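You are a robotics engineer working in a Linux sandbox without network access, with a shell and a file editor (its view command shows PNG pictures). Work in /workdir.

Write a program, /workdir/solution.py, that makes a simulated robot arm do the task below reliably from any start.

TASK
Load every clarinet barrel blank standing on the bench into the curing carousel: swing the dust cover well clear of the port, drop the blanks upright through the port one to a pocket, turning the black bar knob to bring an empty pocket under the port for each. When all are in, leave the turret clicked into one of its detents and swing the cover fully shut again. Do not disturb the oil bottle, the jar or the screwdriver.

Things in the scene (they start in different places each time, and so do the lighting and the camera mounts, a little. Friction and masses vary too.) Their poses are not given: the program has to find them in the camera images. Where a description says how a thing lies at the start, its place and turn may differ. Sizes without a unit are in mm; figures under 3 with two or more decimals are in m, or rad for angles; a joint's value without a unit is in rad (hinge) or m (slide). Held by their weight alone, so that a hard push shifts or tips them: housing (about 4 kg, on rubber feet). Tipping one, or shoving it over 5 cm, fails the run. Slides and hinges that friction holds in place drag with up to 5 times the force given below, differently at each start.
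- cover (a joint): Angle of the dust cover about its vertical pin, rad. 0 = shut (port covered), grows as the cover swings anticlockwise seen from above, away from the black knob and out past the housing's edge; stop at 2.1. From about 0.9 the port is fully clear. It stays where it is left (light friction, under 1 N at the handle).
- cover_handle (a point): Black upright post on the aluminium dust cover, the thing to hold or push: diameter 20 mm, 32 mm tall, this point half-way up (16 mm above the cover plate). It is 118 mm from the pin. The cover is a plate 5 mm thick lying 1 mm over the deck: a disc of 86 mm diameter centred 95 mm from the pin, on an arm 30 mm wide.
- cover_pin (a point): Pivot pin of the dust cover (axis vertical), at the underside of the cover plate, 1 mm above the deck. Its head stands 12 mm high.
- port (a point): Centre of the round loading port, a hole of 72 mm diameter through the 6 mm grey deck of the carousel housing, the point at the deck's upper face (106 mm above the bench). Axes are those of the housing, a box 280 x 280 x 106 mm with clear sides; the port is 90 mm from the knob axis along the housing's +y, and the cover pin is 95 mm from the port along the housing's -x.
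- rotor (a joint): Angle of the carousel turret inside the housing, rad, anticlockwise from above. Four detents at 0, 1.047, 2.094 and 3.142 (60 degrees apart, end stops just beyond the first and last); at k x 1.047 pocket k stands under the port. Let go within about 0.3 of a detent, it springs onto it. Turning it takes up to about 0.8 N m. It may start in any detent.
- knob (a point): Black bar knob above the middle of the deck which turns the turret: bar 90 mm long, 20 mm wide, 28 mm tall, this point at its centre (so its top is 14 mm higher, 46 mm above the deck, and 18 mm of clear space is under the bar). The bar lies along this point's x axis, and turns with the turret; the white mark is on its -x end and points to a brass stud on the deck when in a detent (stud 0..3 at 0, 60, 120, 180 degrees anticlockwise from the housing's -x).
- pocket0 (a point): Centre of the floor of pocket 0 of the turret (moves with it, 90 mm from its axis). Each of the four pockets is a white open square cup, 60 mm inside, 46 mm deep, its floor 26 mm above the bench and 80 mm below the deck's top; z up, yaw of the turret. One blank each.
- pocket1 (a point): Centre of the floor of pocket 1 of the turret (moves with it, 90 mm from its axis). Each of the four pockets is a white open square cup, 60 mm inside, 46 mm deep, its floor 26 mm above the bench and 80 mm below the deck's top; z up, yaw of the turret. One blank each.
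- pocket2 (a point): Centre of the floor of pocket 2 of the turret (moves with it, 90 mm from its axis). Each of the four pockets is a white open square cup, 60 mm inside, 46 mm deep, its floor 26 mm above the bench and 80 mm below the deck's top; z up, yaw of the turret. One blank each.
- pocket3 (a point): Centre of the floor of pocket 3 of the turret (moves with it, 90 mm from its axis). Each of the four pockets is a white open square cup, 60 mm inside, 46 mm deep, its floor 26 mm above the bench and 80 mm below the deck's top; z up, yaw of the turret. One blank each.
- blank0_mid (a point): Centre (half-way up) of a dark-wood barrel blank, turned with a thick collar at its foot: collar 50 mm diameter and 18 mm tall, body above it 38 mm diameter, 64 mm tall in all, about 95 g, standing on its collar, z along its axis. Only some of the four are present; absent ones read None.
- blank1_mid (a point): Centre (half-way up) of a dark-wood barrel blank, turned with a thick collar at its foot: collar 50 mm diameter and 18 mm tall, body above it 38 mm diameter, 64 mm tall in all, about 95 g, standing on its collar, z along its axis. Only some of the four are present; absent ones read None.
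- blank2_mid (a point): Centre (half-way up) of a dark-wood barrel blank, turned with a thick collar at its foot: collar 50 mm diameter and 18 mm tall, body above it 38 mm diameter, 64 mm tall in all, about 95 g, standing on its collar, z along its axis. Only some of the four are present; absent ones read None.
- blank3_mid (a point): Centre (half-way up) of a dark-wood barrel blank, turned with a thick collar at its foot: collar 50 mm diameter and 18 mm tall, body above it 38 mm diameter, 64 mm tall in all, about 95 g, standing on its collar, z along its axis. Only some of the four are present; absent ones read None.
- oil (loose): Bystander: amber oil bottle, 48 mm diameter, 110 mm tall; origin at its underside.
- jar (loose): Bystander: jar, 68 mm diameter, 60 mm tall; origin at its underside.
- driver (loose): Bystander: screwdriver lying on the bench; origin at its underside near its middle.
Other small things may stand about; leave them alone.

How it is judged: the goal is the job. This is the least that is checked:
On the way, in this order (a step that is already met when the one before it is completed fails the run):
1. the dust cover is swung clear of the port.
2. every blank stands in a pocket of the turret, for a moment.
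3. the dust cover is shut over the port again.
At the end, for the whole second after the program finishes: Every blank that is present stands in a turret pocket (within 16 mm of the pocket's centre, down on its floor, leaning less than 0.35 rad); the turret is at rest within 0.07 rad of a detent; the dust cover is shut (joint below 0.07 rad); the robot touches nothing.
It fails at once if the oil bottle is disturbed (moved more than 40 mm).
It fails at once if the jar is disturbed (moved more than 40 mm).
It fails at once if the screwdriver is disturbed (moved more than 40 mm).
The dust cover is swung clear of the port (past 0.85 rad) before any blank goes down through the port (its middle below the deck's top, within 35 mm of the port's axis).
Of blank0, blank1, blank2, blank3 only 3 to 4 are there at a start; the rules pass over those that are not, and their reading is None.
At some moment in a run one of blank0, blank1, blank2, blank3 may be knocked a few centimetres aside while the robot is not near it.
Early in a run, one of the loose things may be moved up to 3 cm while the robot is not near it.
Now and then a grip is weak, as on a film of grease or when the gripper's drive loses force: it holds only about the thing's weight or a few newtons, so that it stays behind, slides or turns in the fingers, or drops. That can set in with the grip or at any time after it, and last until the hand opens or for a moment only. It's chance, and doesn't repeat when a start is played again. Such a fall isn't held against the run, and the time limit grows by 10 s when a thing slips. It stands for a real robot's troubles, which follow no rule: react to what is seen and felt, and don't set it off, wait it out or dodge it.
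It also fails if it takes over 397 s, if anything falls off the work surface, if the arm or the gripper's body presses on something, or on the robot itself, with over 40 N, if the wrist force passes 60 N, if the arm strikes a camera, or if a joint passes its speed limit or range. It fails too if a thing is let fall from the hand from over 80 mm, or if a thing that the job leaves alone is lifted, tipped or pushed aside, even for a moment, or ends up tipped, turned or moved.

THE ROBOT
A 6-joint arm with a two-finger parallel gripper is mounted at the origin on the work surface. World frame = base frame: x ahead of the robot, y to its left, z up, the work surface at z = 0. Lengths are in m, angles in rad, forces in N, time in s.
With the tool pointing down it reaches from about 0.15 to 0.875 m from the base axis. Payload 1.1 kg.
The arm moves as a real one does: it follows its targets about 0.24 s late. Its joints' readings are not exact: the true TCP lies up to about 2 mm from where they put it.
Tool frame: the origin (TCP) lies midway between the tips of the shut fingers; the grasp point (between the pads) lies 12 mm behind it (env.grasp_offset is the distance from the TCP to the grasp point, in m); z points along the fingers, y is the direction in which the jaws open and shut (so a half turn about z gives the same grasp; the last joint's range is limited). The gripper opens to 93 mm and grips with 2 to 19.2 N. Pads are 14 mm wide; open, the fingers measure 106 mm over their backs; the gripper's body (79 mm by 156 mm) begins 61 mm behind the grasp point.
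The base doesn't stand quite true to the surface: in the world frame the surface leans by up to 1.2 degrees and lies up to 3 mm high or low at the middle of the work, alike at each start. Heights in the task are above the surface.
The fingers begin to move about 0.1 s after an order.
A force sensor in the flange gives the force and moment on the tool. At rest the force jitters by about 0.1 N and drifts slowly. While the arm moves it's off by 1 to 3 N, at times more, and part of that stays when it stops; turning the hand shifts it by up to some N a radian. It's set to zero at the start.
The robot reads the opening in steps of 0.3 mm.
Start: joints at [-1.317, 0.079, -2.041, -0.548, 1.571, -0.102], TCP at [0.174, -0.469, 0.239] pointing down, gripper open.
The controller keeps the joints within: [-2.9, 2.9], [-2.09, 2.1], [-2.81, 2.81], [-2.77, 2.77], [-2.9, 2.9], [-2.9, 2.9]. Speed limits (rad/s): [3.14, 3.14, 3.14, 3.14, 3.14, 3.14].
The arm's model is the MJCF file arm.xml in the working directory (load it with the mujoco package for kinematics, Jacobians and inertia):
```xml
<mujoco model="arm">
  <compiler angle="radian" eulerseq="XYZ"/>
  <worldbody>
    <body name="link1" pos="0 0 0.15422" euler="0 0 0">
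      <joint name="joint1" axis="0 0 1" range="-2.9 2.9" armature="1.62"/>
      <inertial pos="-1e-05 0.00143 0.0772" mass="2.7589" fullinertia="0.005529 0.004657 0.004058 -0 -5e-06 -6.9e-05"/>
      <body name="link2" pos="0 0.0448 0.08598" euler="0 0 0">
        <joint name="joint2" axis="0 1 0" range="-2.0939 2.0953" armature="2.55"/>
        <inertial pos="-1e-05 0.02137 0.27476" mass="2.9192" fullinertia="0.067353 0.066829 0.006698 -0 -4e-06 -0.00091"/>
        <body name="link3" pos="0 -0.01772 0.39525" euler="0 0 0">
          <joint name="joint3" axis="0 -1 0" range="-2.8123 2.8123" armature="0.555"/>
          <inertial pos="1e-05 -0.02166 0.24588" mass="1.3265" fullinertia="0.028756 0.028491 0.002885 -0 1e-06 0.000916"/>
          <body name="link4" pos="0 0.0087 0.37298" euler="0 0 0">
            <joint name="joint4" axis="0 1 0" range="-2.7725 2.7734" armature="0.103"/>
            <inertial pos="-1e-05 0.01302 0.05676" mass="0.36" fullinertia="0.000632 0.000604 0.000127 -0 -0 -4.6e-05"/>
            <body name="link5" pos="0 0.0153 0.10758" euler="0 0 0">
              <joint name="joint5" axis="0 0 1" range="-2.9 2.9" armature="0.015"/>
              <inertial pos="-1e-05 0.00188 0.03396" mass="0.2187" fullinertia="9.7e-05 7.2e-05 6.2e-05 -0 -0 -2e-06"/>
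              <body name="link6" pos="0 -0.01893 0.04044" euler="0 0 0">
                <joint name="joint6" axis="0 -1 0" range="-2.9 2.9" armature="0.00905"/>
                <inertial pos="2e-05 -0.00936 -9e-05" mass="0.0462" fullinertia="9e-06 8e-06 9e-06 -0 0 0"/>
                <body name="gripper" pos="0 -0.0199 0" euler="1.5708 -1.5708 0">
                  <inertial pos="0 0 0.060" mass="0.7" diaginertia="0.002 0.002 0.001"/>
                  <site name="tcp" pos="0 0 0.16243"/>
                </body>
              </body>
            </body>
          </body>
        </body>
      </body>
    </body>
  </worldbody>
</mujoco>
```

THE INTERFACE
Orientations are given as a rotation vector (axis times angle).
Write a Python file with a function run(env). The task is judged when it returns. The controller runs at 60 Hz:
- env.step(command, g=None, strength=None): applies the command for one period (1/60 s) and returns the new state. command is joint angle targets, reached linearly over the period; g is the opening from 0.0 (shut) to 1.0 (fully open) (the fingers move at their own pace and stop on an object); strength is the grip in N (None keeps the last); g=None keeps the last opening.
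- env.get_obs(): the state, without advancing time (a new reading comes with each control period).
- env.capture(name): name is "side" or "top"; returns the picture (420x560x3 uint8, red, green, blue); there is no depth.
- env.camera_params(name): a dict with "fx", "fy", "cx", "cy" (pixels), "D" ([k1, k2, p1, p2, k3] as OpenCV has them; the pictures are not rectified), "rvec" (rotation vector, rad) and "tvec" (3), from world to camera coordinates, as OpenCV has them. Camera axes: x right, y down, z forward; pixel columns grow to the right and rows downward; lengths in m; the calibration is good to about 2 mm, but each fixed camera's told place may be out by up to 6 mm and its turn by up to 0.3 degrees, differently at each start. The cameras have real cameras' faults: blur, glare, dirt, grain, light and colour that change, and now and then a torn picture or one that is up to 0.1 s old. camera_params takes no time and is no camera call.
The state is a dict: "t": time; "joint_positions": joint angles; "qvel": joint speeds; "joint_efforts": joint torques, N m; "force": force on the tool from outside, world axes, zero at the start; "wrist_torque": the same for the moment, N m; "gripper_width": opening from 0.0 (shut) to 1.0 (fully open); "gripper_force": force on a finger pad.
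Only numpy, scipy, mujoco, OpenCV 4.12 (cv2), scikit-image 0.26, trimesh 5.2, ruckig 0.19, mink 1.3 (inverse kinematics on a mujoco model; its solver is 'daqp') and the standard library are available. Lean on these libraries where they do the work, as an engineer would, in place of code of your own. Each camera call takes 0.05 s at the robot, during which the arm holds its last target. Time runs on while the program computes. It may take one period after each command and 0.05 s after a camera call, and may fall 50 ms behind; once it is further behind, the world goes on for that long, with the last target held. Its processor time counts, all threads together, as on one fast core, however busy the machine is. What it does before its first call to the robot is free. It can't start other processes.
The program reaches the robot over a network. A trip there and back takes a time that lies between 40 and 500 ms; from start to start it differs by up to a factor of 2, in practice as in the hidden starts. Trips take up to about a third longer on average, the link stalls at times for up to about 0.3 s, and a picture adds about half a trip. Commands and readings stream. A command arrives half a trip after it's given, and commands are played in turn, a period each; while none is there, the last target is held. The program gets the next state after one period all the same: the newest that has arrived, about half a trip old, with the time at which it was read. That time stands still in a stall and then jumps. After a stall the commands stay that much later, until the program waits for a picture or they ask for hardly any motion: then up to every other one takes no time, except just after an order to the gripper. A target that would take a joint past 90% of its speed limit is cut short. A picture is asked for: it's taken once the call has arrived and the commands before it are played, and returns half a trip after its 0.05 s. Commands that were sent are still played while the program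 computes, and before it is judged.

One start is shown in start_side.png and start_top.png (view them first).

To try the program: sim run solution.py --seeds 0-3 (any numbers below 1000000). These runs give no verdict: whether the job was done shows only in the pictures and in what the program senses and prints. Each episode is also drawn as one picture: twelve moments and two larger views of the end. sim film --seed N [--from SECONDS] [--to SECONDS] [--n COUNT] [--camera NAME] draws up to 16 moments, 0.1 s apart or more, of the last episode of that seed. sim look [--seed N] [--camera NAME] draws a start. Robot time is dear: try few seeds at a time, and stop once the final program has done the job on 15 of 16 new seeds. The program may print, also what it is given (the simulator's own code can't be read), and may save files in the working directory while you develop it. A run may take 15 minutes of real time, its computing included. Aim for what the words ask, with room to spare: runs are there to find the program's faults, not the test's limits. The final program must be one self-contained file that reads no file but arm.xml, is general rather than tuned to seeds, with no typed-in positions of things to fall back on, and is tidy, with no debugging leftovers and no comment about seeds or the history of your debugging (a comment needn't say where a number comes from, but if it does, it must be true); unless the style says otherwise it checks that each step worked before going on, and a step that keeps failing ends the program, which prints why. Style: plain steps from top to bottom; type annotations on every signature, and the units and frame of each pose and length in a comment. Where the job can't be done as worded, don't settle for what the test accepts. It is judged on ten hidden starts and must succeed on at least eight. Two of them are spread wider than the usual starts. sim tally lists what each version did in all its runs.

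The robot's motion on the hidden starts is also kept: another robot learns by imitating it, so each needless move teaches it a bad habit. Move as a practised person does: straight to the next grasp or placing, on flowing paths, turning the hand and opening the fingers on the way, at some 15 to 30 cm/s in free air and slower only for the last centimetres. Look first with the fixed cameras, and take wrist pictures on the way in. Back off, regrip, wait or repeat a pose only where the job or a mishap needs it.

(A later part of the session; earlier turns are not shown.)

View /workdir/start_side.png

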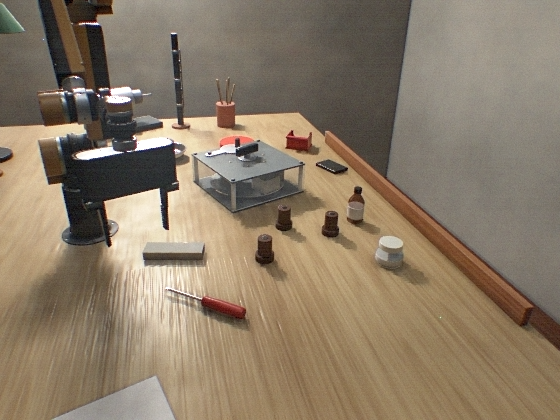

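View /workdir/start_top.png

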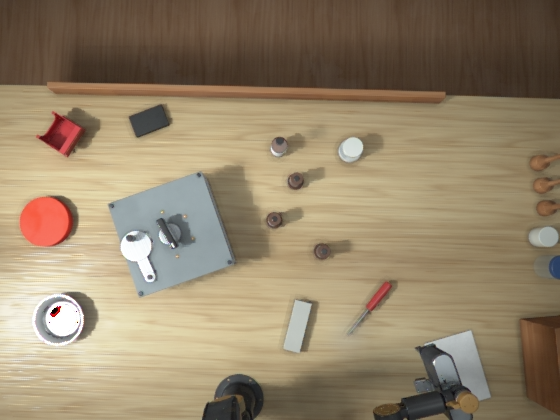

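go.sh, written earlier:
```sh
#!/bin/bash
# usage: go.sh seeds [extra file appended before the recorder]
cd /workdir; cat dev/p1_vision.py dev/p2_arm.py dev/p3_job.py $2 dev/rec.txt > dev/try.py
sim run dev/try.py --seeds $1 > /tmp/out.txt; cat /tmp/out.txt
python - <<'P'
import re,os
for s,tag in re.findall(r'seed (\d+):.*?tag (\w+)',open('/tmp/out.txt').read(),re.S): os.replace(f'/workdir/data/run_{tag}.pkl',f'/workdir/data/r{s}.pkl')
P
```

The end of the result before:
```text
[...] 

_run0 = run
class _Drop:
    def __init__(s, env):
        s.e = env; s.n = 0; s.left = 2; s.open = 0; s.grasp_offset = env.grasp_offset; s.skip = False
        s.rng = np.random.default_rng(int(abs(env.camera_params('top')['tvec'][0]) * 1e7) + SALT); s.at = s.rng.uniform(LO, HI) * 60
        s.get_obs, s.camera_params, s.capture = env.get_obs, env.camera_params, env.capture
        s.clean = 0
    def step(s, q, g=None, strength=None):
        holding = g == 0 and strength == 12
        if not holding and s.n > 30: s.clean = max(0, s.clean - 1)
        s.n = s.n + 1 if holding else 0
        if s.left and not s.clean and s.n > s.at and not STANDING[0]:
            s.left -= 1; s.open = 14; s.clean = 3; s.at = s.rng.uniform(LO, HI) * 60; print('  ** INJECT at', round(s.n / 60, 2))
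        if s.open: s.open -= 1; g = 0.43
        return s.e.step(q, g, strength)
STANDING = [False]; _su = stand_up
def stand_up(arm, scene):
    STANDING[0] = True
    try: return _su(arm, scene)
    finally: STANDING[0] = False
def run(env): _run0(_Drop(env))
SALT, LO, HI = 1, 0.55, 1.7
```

```bash
cd /workdir && sed -n 890,992p solution.py; echo ......; sed -n '/^def survey/,$p' solution.py
```

```bash
cd /workdir && sed -i 's#cat dev/p1_vision.py dev/p2_arm.py dev/p3_job.py#cat solution.py#' dev/go.sh && dev/go.sh 12-13; sim --help | head -40
```

```text
        if quarter % 2 == 0:
            grasps += [Grasp(np.r_[middle, blank.place[Z] + height, yaw, 0, opening],
                             4 + 30 * (height - opening), BLANK_HEIGHT + 0.002)
                       for height, opening in lattice((0.016, 0.03), (0.092, 0.08))]
        else:
            # The gripper's bulky side must face the blank's top to end up away from the bench.
            rights = quarter % 4 == 1
            grasps += [Grasp(np.r_[spot, blank.place[Z] + 0.012, yaw, tilt, opening],
                             (-3 * tilt if rights else 3) - 30 * opening, rights=rights)
                       for tilt, opening in lattice((0, 0.15, 0.3) if rights else (0,),
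                                                    (0.076, 0.064, 0.052))]
    return grasps


def hand_points(pose: Array) -> Array:
    """Bench points (m) round the outside of fingers, gripper and wrist at a waypoint."""
    back = pose[OPENING] / 2 + 0.007
    fingers = lattice((-PAD_HALF_WIDTH, PAD_HALF_WIDTH), (-back, back), (0, -0.035))
    body = lattice((-0.022, 0.022), np.linspace(-0.078, 0.078, 5), (-0.073, -0.12))
    bracket = lattice((-0.057,), (-0.015, 0.015), (-0.073,))
    points = np.vstack([fingers, body, bracket, [0, 0, -0.2]])
    points = points @ tool_axes(pose[YAW], pose[TILT]).T + pose[:3]
    under_fourth_joint = points[-1] - np.r_[0.148 * heading(bearing(pose)), 0.065]
    return np.vstack([points, ring(under_fourth_joint, 0.05, 6)])


def choose_grasp(arm: Arm, scene: Scene, blank: Blank) -> Grasp:
    """The grasp that keeps clear of the blank's neighbours with the least effort."""
    upright = blank.toppled is None
    grasps = upright_grasps(arm, scene, blank) if upright else toppled_grasps(scene, blank)
    room = scene.room(np.array([hand_points(grasp.pose) for grasp in grasps])).min(1)
    crowding = 400 * np.clip(0.015 - room, 0, None)
    best = int(np.argmin([grasp.effort for grasp in grasps] + crowding))
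    if room[best] < -0.03:
        raise Failure("there is no room for the fingers round a blank")
    return grasps[best]


def bare_spots(arm: Arm, scene: Scene) -> list[Array]:
    """Placements on bare bench, with room along their x axis for a tipped hand; the best first."""
    radius, angle, skew = lattice(np.arange(0.38, 0.57, 0.03), np.arange(-0.8, 0.8, 0.07),
                                  (-0.5, 0, 0.5)).T
    spots = np.c_[(radius * heading(angle)).T, angle + skew]
    edges = np.hypot(*np.gradient(cv2.GaussianBlur(scene.backdrop.on_bench, (0, 0), 1.5)))
    patch = lattice(np.linspace(-0.08, 0.13, 22), np.linspace(-0.08, 0.08, 17), (0,))
    clutter = np.sort(scene.backdrop.at(edges, placed(patch, spots)))[:, -10:].mean(1)
    sweep = lattice(np.linspace(-0.06, 0.27, 10), np.linspace(-0.08, 0.08, 5), (0.03,))
    roomy = scene.room(placed(sweep, spots)).min(1) > 0.015
    effort = 30 * clutter + np.linalg.norm(spots[:, :2] - arm.target[:2], axis=1) + 0.1 * abs(skew)
    if not roomy.any():
        raise Failure("there is no bare spot on the bench to put the blank")
    return list(spots[roomy][np.argsort(effort[roomy])])


def next_pocket(scene: Scene) -> int:
    """The pocket to fill next, for the fewest and shortest turns over all the blanks left."""
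    def effort(order: tuple[int, ...]) -> float:
        turns = np.abs(np.diff(np.r_[scene.rotor, DETENTS[list(order)]]))
        return float(turns.sum() + 2 * (turns > ON_DETENT).sum())

    return min(itertools.permutations(scene.empty, len(scene.blanks)), key=effort)[0]


def next_blank(scene: Scene) -> Blank:
    """The blank to fetch next: a toppled one first, or else the nearest to the carousel."""
    def rank(blank: Blank) -> tuple[bool, float]:
        return blank.toppled is None, float(beyond_deck(scene.housing, blank.place))

    return min(scene.blanks, key=rank)


# ------------------------------------------------------------------------------------- moves

def report(arm: Arm, text: str) -> None:
    """Print a line of progress."""
    print(f"{arm.state['t']:5.1f} s  {text}")


def reach(arm: Arm, scene: Scene, goal: Array) -> None:
    """Take the empty hand to a waypoint, turning it and setting the jaws on the way."""
    radius = max(goal[OPENING], arm.target[OPENING]) / 2 + 0.014
    path = arch(scene, arm.target, goal, radius, 0.012)
    arm.follow(path, slowing(path, 0.025, NEAR))


def withdraw(arm: Arm, scene: Scene, inwards: float, sideways: float = 0.0) -> None:
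    """Raise the hand, draw it towards the base (m) and round it (rad), and look."""
    radius = max(0.27, float(np.linalg.norm(arm.target[:2])) - inwards)
    spot = radius * heading(bearing(arm.target) + sideways)
    goal = np.r_[spot, max(0.2, arm.target[Z]), feasible_yaw(spot, arm.target[YAW]), 0,
                 arm.target[OPENING]]
    arm.follow(arch(scene, arm.target, goal, 0.05, 0.015), CRUISE)
    arm.hold(2 * SETTLE)
    look(arm, scene)
    read_carousel(arm, scene)


def carry(arm: Arm, path: Array, speeds: Array, short: float) -> str:
    """Carry the held blank along a path that ends downwards: "done", "touched" or "dropped".

    It is done once the hand is measured within `short` (m) of the path's last height.
    """
    lifts: list[float] = []
......
def survey(arm: Arm) -> Scene:
    """Find everything with the two fixed cameras before the arm moves."""
    for attempt in range(ATTEMPTS):
        top, side = Picture(arm.env, "top"), Picture(arm.env, "side")
        housing, housing_fit = find_housing(top)
        rotor, knob_fit = read_knob(top, housing)
        cover, cover_fit = read_cover(top, housing, 0.0)
        blanks = find_blanks(top, side, housing, 1.5 - 0.07 * attempt)[:len(DETENTS)]
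        if housing_fit > 0.85 and knob_fit > 0.6 and cover_fit > 0.5 and len(blanks) >= 3:
            hand_eye = HandEye(top.eye)
            hand_eye.sight(top, arm)
            report(arm, f"{len(blanks)} blanks, turret at {rotor:.2f} rad, cover at {cover:.2f} rad")
            return Scene(hand_eye, housing, cover, rotor, blanks,
                         find_bystanders(top, side, housing, blanks), list(range(len(DETENTS))),
                         painted_out(top, blanks), top)
    raise Failure("the cameras do not show the carousel and three or four blanks")


def load_blanks(arm: Arm, scene: Scene) -> None:
    """Load the known blanks one after another."""
    setbacks = 0
    while scene.blanks:
        empty = len(scene.empty)
        load_next(arm, scene)
        setbacks = setbacks + 1 if len(scene.empty) == empty else 0
        if setbacks > 2 * ATTEMPTS:
            raise Failure("a blank keeps failing to go into its pocket")


def check_end(arm: Arm, scene: Scene) -> None:
    """Draw back and see that the cover is shut, the turret in a detent and no blank left out."""
    for _ in range(ATTEMPTS):
        withdraw(arm, scene, 0.18)
        if scene.cover > 0.05:
            set_cover(arm, scene, COVER_SHUT)
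        elif abs(scene.rotor - scene.nearest_detent()) > ON_DETENT:
            turn_knob(arm, scene, scene.nearest_detent())
        else:
            top, links = scene.picture, arm.skeleton()[1]
            left = [blank for blank in find_blanks(top, Picture(arm.env, "side"), scene.housing, 1.7)
                    if scene.unclaimed(blank.place)
                    and not top.hides(links, blank.solid()[1], 0.05).any()]
            scene.blanks = left[:len(scene.empty)]
            report(arm, f"cover at {scene.cover:.3f} rad, turret "
                        f"{scene.rotor - scene.nearest_detent():+.3f} rad from a detent, "
                        f"{len(left)} blanks left on the bench")
            return
    raise Failure("the cover does not stay shut, or the turret in a detent")


def run(env: Any) -> None:
    """Open the cover, load every blank, shut the cover and check the result."""
    arm = Arm(env)
    try:
        scene = survey(arm)
        while scene.blanks:  # once, unless the last look shows a blank that was overlooked
            set_cover(arm, scene, COVER_OPEN)
            load_blanks(arm, scene)
            set_cover(arm, scene, COVER_SHUT)
            check_end(arm, scene)
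        report(arm, "done")
    except Failure as failure:
        report(arm, f"stopped: {failure}")
```

```text
seed 12: ran (60.53 s, 0.4 s of it while the program computed)
  peaks (forces smoothed over 0.04 s; joint_speed as a share of its limit): {'wrist_N': 10.9, 'joint_speed': 0.62}
  printed:
      0.0 s  4 blanks, turret at 2.29 rad, cover at 0.05 rad
      7.2 s  cover swung to 1.25 rad
     17.8 s  pocket 3 loaded
     27.8 s  pocket 2 loaded
     39.8 s  pocket 1 loaded
     51.9 s  pocket 0 loaded
     56.4 s  cover swung to -0.01 rad
     58.6 s  cover at 0.010 rad, turret -0.025 rad from a detent, 0 blanks left on the bench
     58.6 s  done
    tag a172a536
seed 13: ran (82.93 s, 0.41 s of it while the program computed)
  peaks (forces smoothed over 0.04 s; joint_speed as a share of its limit): {'wrist_N': 15.74, 'joint_speed': 0.61}
  printed:
      0.0 s  4 blanks, turret at 0.14 rad, cover at 0.16 rad
      7.0 s  cover swung to 1.25 rad
     16.9 s  pocket 0 loaded
     29.4 s  pocket 1 loaded
     40.8 s  pocket 2 loaded
     48.8 s  not ready: turret at 3.23 rad, cover at 1.24 rad
     57.0 s  not ready: turret at 3.25 rad, cover at 1.25 rad
     69.2 s  pocket 3 loaded
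     73.7 s  cover swung to -0.01 rad
     81.0 s  cover at 0.020 rad, turret +0.032 rad from a detent, 0 blanks left on the bench
     81.0 s  done
    tag 013e9ad2
seed 12 drawn, picture: /workdir/pics/film_94_12.png
seed 13 drawn, picture: /workdir/pics/film_94_13.png
2 run
usage: sim [-h] {run,look,film,tally} ...

positional arguments:
  {run,look,film,tally}

options:
  -h, --help            show this help message and exit
```

View /workdir/pics/film_94_13.png

```bash
cd /workdir && cat dev/plot.py dev/pics.py dev/off.py; python - <<'P'
import pickle
d=pickle.load(open('data/r13.pkl','rb'))
print([(i,p[0],round(p[2]['t'],1)) for i,p in enumerate(d['pics'])])
P
```

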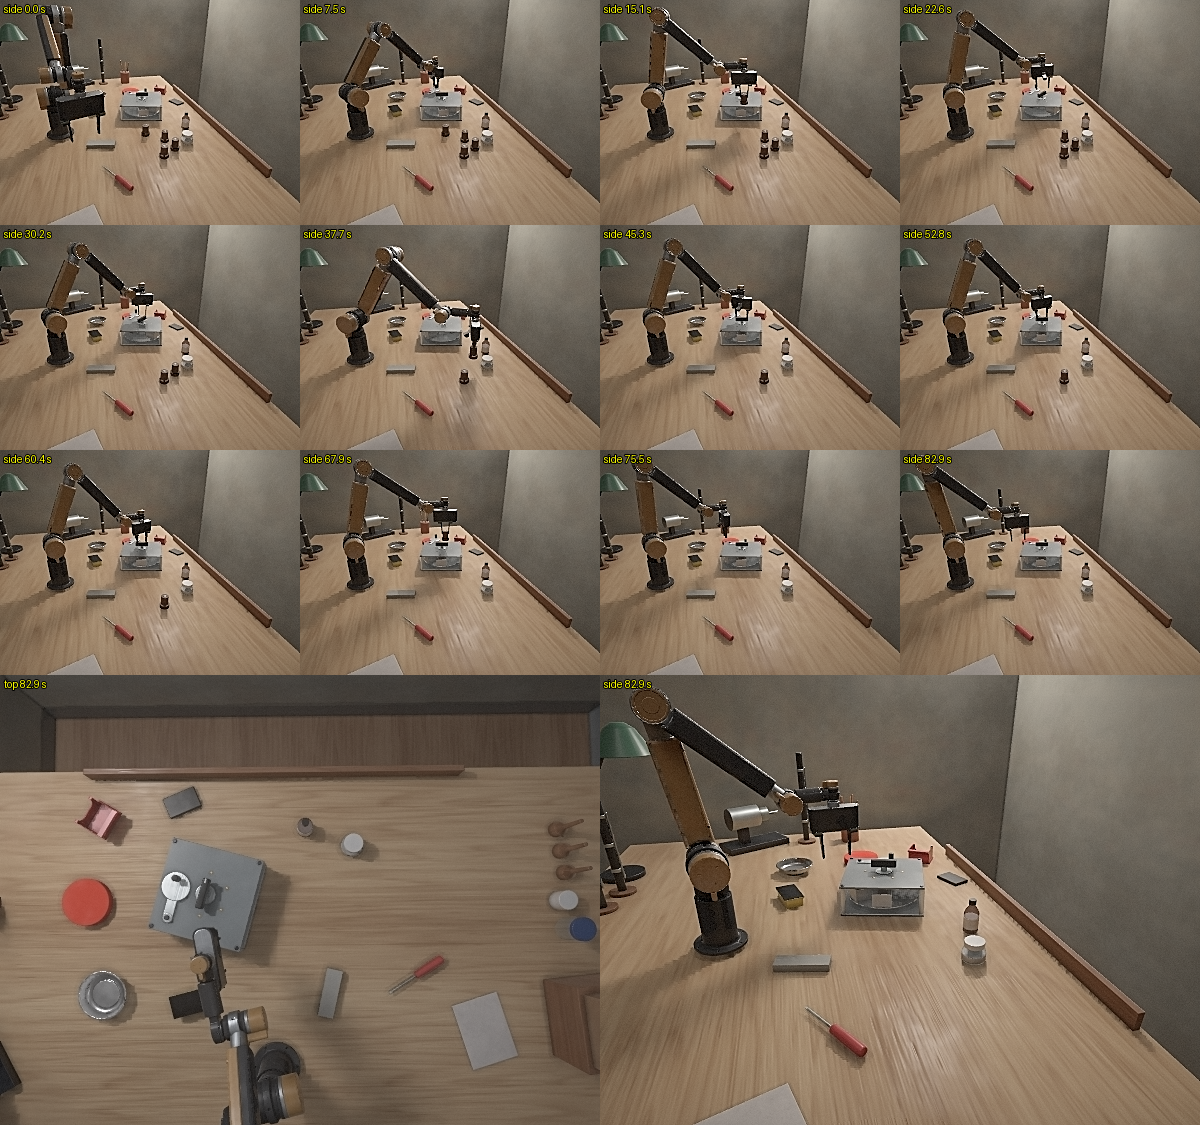

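```text
import sys,os; from common import *
exec(open('/workdir/dev/armlib.txt').read())
def plot(f,t,series,t0,t1,W=1800,H=170):
    rows=[]
    for name,Y in series:
        im=np.full((H,W,3),255,np.uint8); Y=np.array(Y).reshape(len(t),-1); k=(t>=t0)&(t<=t1); lo,hi=Y[k].min(),Y[k].max()+1e-9
        for s in range(int(t0),int(t1)+1):
            x=int((s-t0)/(t1-t0)*W); im[:,min(max(x,0),W-1)]=225; cv2.putText(im,str(s),(x,H-3),0,.35,(0,0,0))
        if lo<0<hi: im[int(H-10-(0-lo)/(hi-lo)*(H-20))]=200
        for y,c in zip(Y.T,[(220,0,0),(0,150,0),(0,0,220)]):
            cv2.polylines(im,[np.c_[(t[k]-t0)/(t1-t0)*W,H-10-(y[k]-lo)/(hi-lo)*(H-20)].astype(np.int32)],False,c,1,cv2.LINE_AA)
        cv2.putText(im,'%s [%.3f, %.3f]'%(name,lo,hi),(5,15),0,.5,(0,0,0)); im[-1]=0; rows.append(im)
    cv2.imwrite(f,np.vstack(rows)[...,::-1])
d=pickle.load(open(f'/workdir/data/r{sys.argv[1]}.pkl','rb')); L=[l for i,l in enumerate(d['log']) if i==0 or l[2]['t']>d['log'][i-1][2]['t']]
t=np.array([l[2]['t'] for l in L]); P=np.array([fk(l[2]['joint_positions'])[0] for l in L]); g=lambda k:np.array([l[2][k] for l in L])
v=np.linalg.norm(np.gradient(P,t,axis=0),axis=1)
plot('/tmp/p.png',t,[('speed',v),('z',P[:,2]),('q6',g('joint_positions')[:,5]),('F',g('force')),('Tz',g('wrist_torque')[:,2]),('w',g('gripper_width')*.093),('gf',g('gripper_force'))],float(sys.argv[2]) if len(sys.argv)>2 else 0,float(sys.argv[3]) if len(sys.argv)>3 else t[-1])
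import sys; from common import *
d=pickle.load(open(f'../data/r{sys.argv[1]}.pkl','rb')); P=d['pics'][int(sys.argv[2]):int(sys.argv[3]) if len(sys.argv)>3 else None]; ims=[]
for n,im,o,k in P:
    x=cv2.resize(im[110:420,60:520],None,fx=1.3,fy=1.3,interpolation=cv2.INTER_CUBIC); cv2.putText(x,'%.1f'%o['t'],(5,20),0,.7,(255,0,0),2); ims.append(x)
save('/tmp/z.png',ims,3)
import sys,os,time,pickle,glob,re; sys.path[:0]=['/workdir/dev','/workdir']; os.chdir('/workdir')
import io,contextlib
from common import save,load
import solution as S
from solution import *
class Rp:
    def __init__(s,sd): s.d=pickle.load(open(f'data/r{sd}.pkl','rb')); s.t=0
    def near(s,n): return min([p for p in s.d['pics'] if p[0]==n],key=lambda p:abs(p[2]['t']-s.t))
    def capture(s,n): return s.near(n)[1]
    def get_obs(s): return s.near('top')[2]
    def camera_params(s,n): return s.d['cam'][n]
class Dry:
    def __init__(s,k): s.d=load(k); s.o=dict(s.d['obs']); s.Q=[]
    def get_obs(s): return s.o
    def capture(s,n): return s.d['img'][n][0]
    def camera_params(s,n): return s.d['cam'][n]
    def step(s,q,g,st):
        s.Q.append(q.copy()); s.o=dict(s.o,joint_positions=q.copy(),t=len(s.Q)/60,gripper_width=max(g,(.038 if st>9 else .02)/.093),gripper_force=20.); return s.o
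def quiet(f,*a):
    b=io.StringIO()
    with contextlib.redirect_stdout(b): r=f(*a)
    return r,b.getvalue()
[(0, 'top', 0.2), (1, 'side', 0.6), (2, 'top', 5.2), (3, 'top', 10.5), (4, 'top', 13.3), (5, 'top', 21.4), (6, 'top', 25.7), (7, 'top', 33.2), (8, 'top', 36.5), (9, 'top', 44.8), (10, 'top', 48.7), (11, 'top', 53.4), (12, 'top', 56.8), (13, 'top', 61.4), (14, 'top', 65.1), (15, 'top', 72.2), (16, 'top', 75.9), (17, 'top', 78.8), (18, 'top', 81.0), (19, 'side', 81.3)]
```

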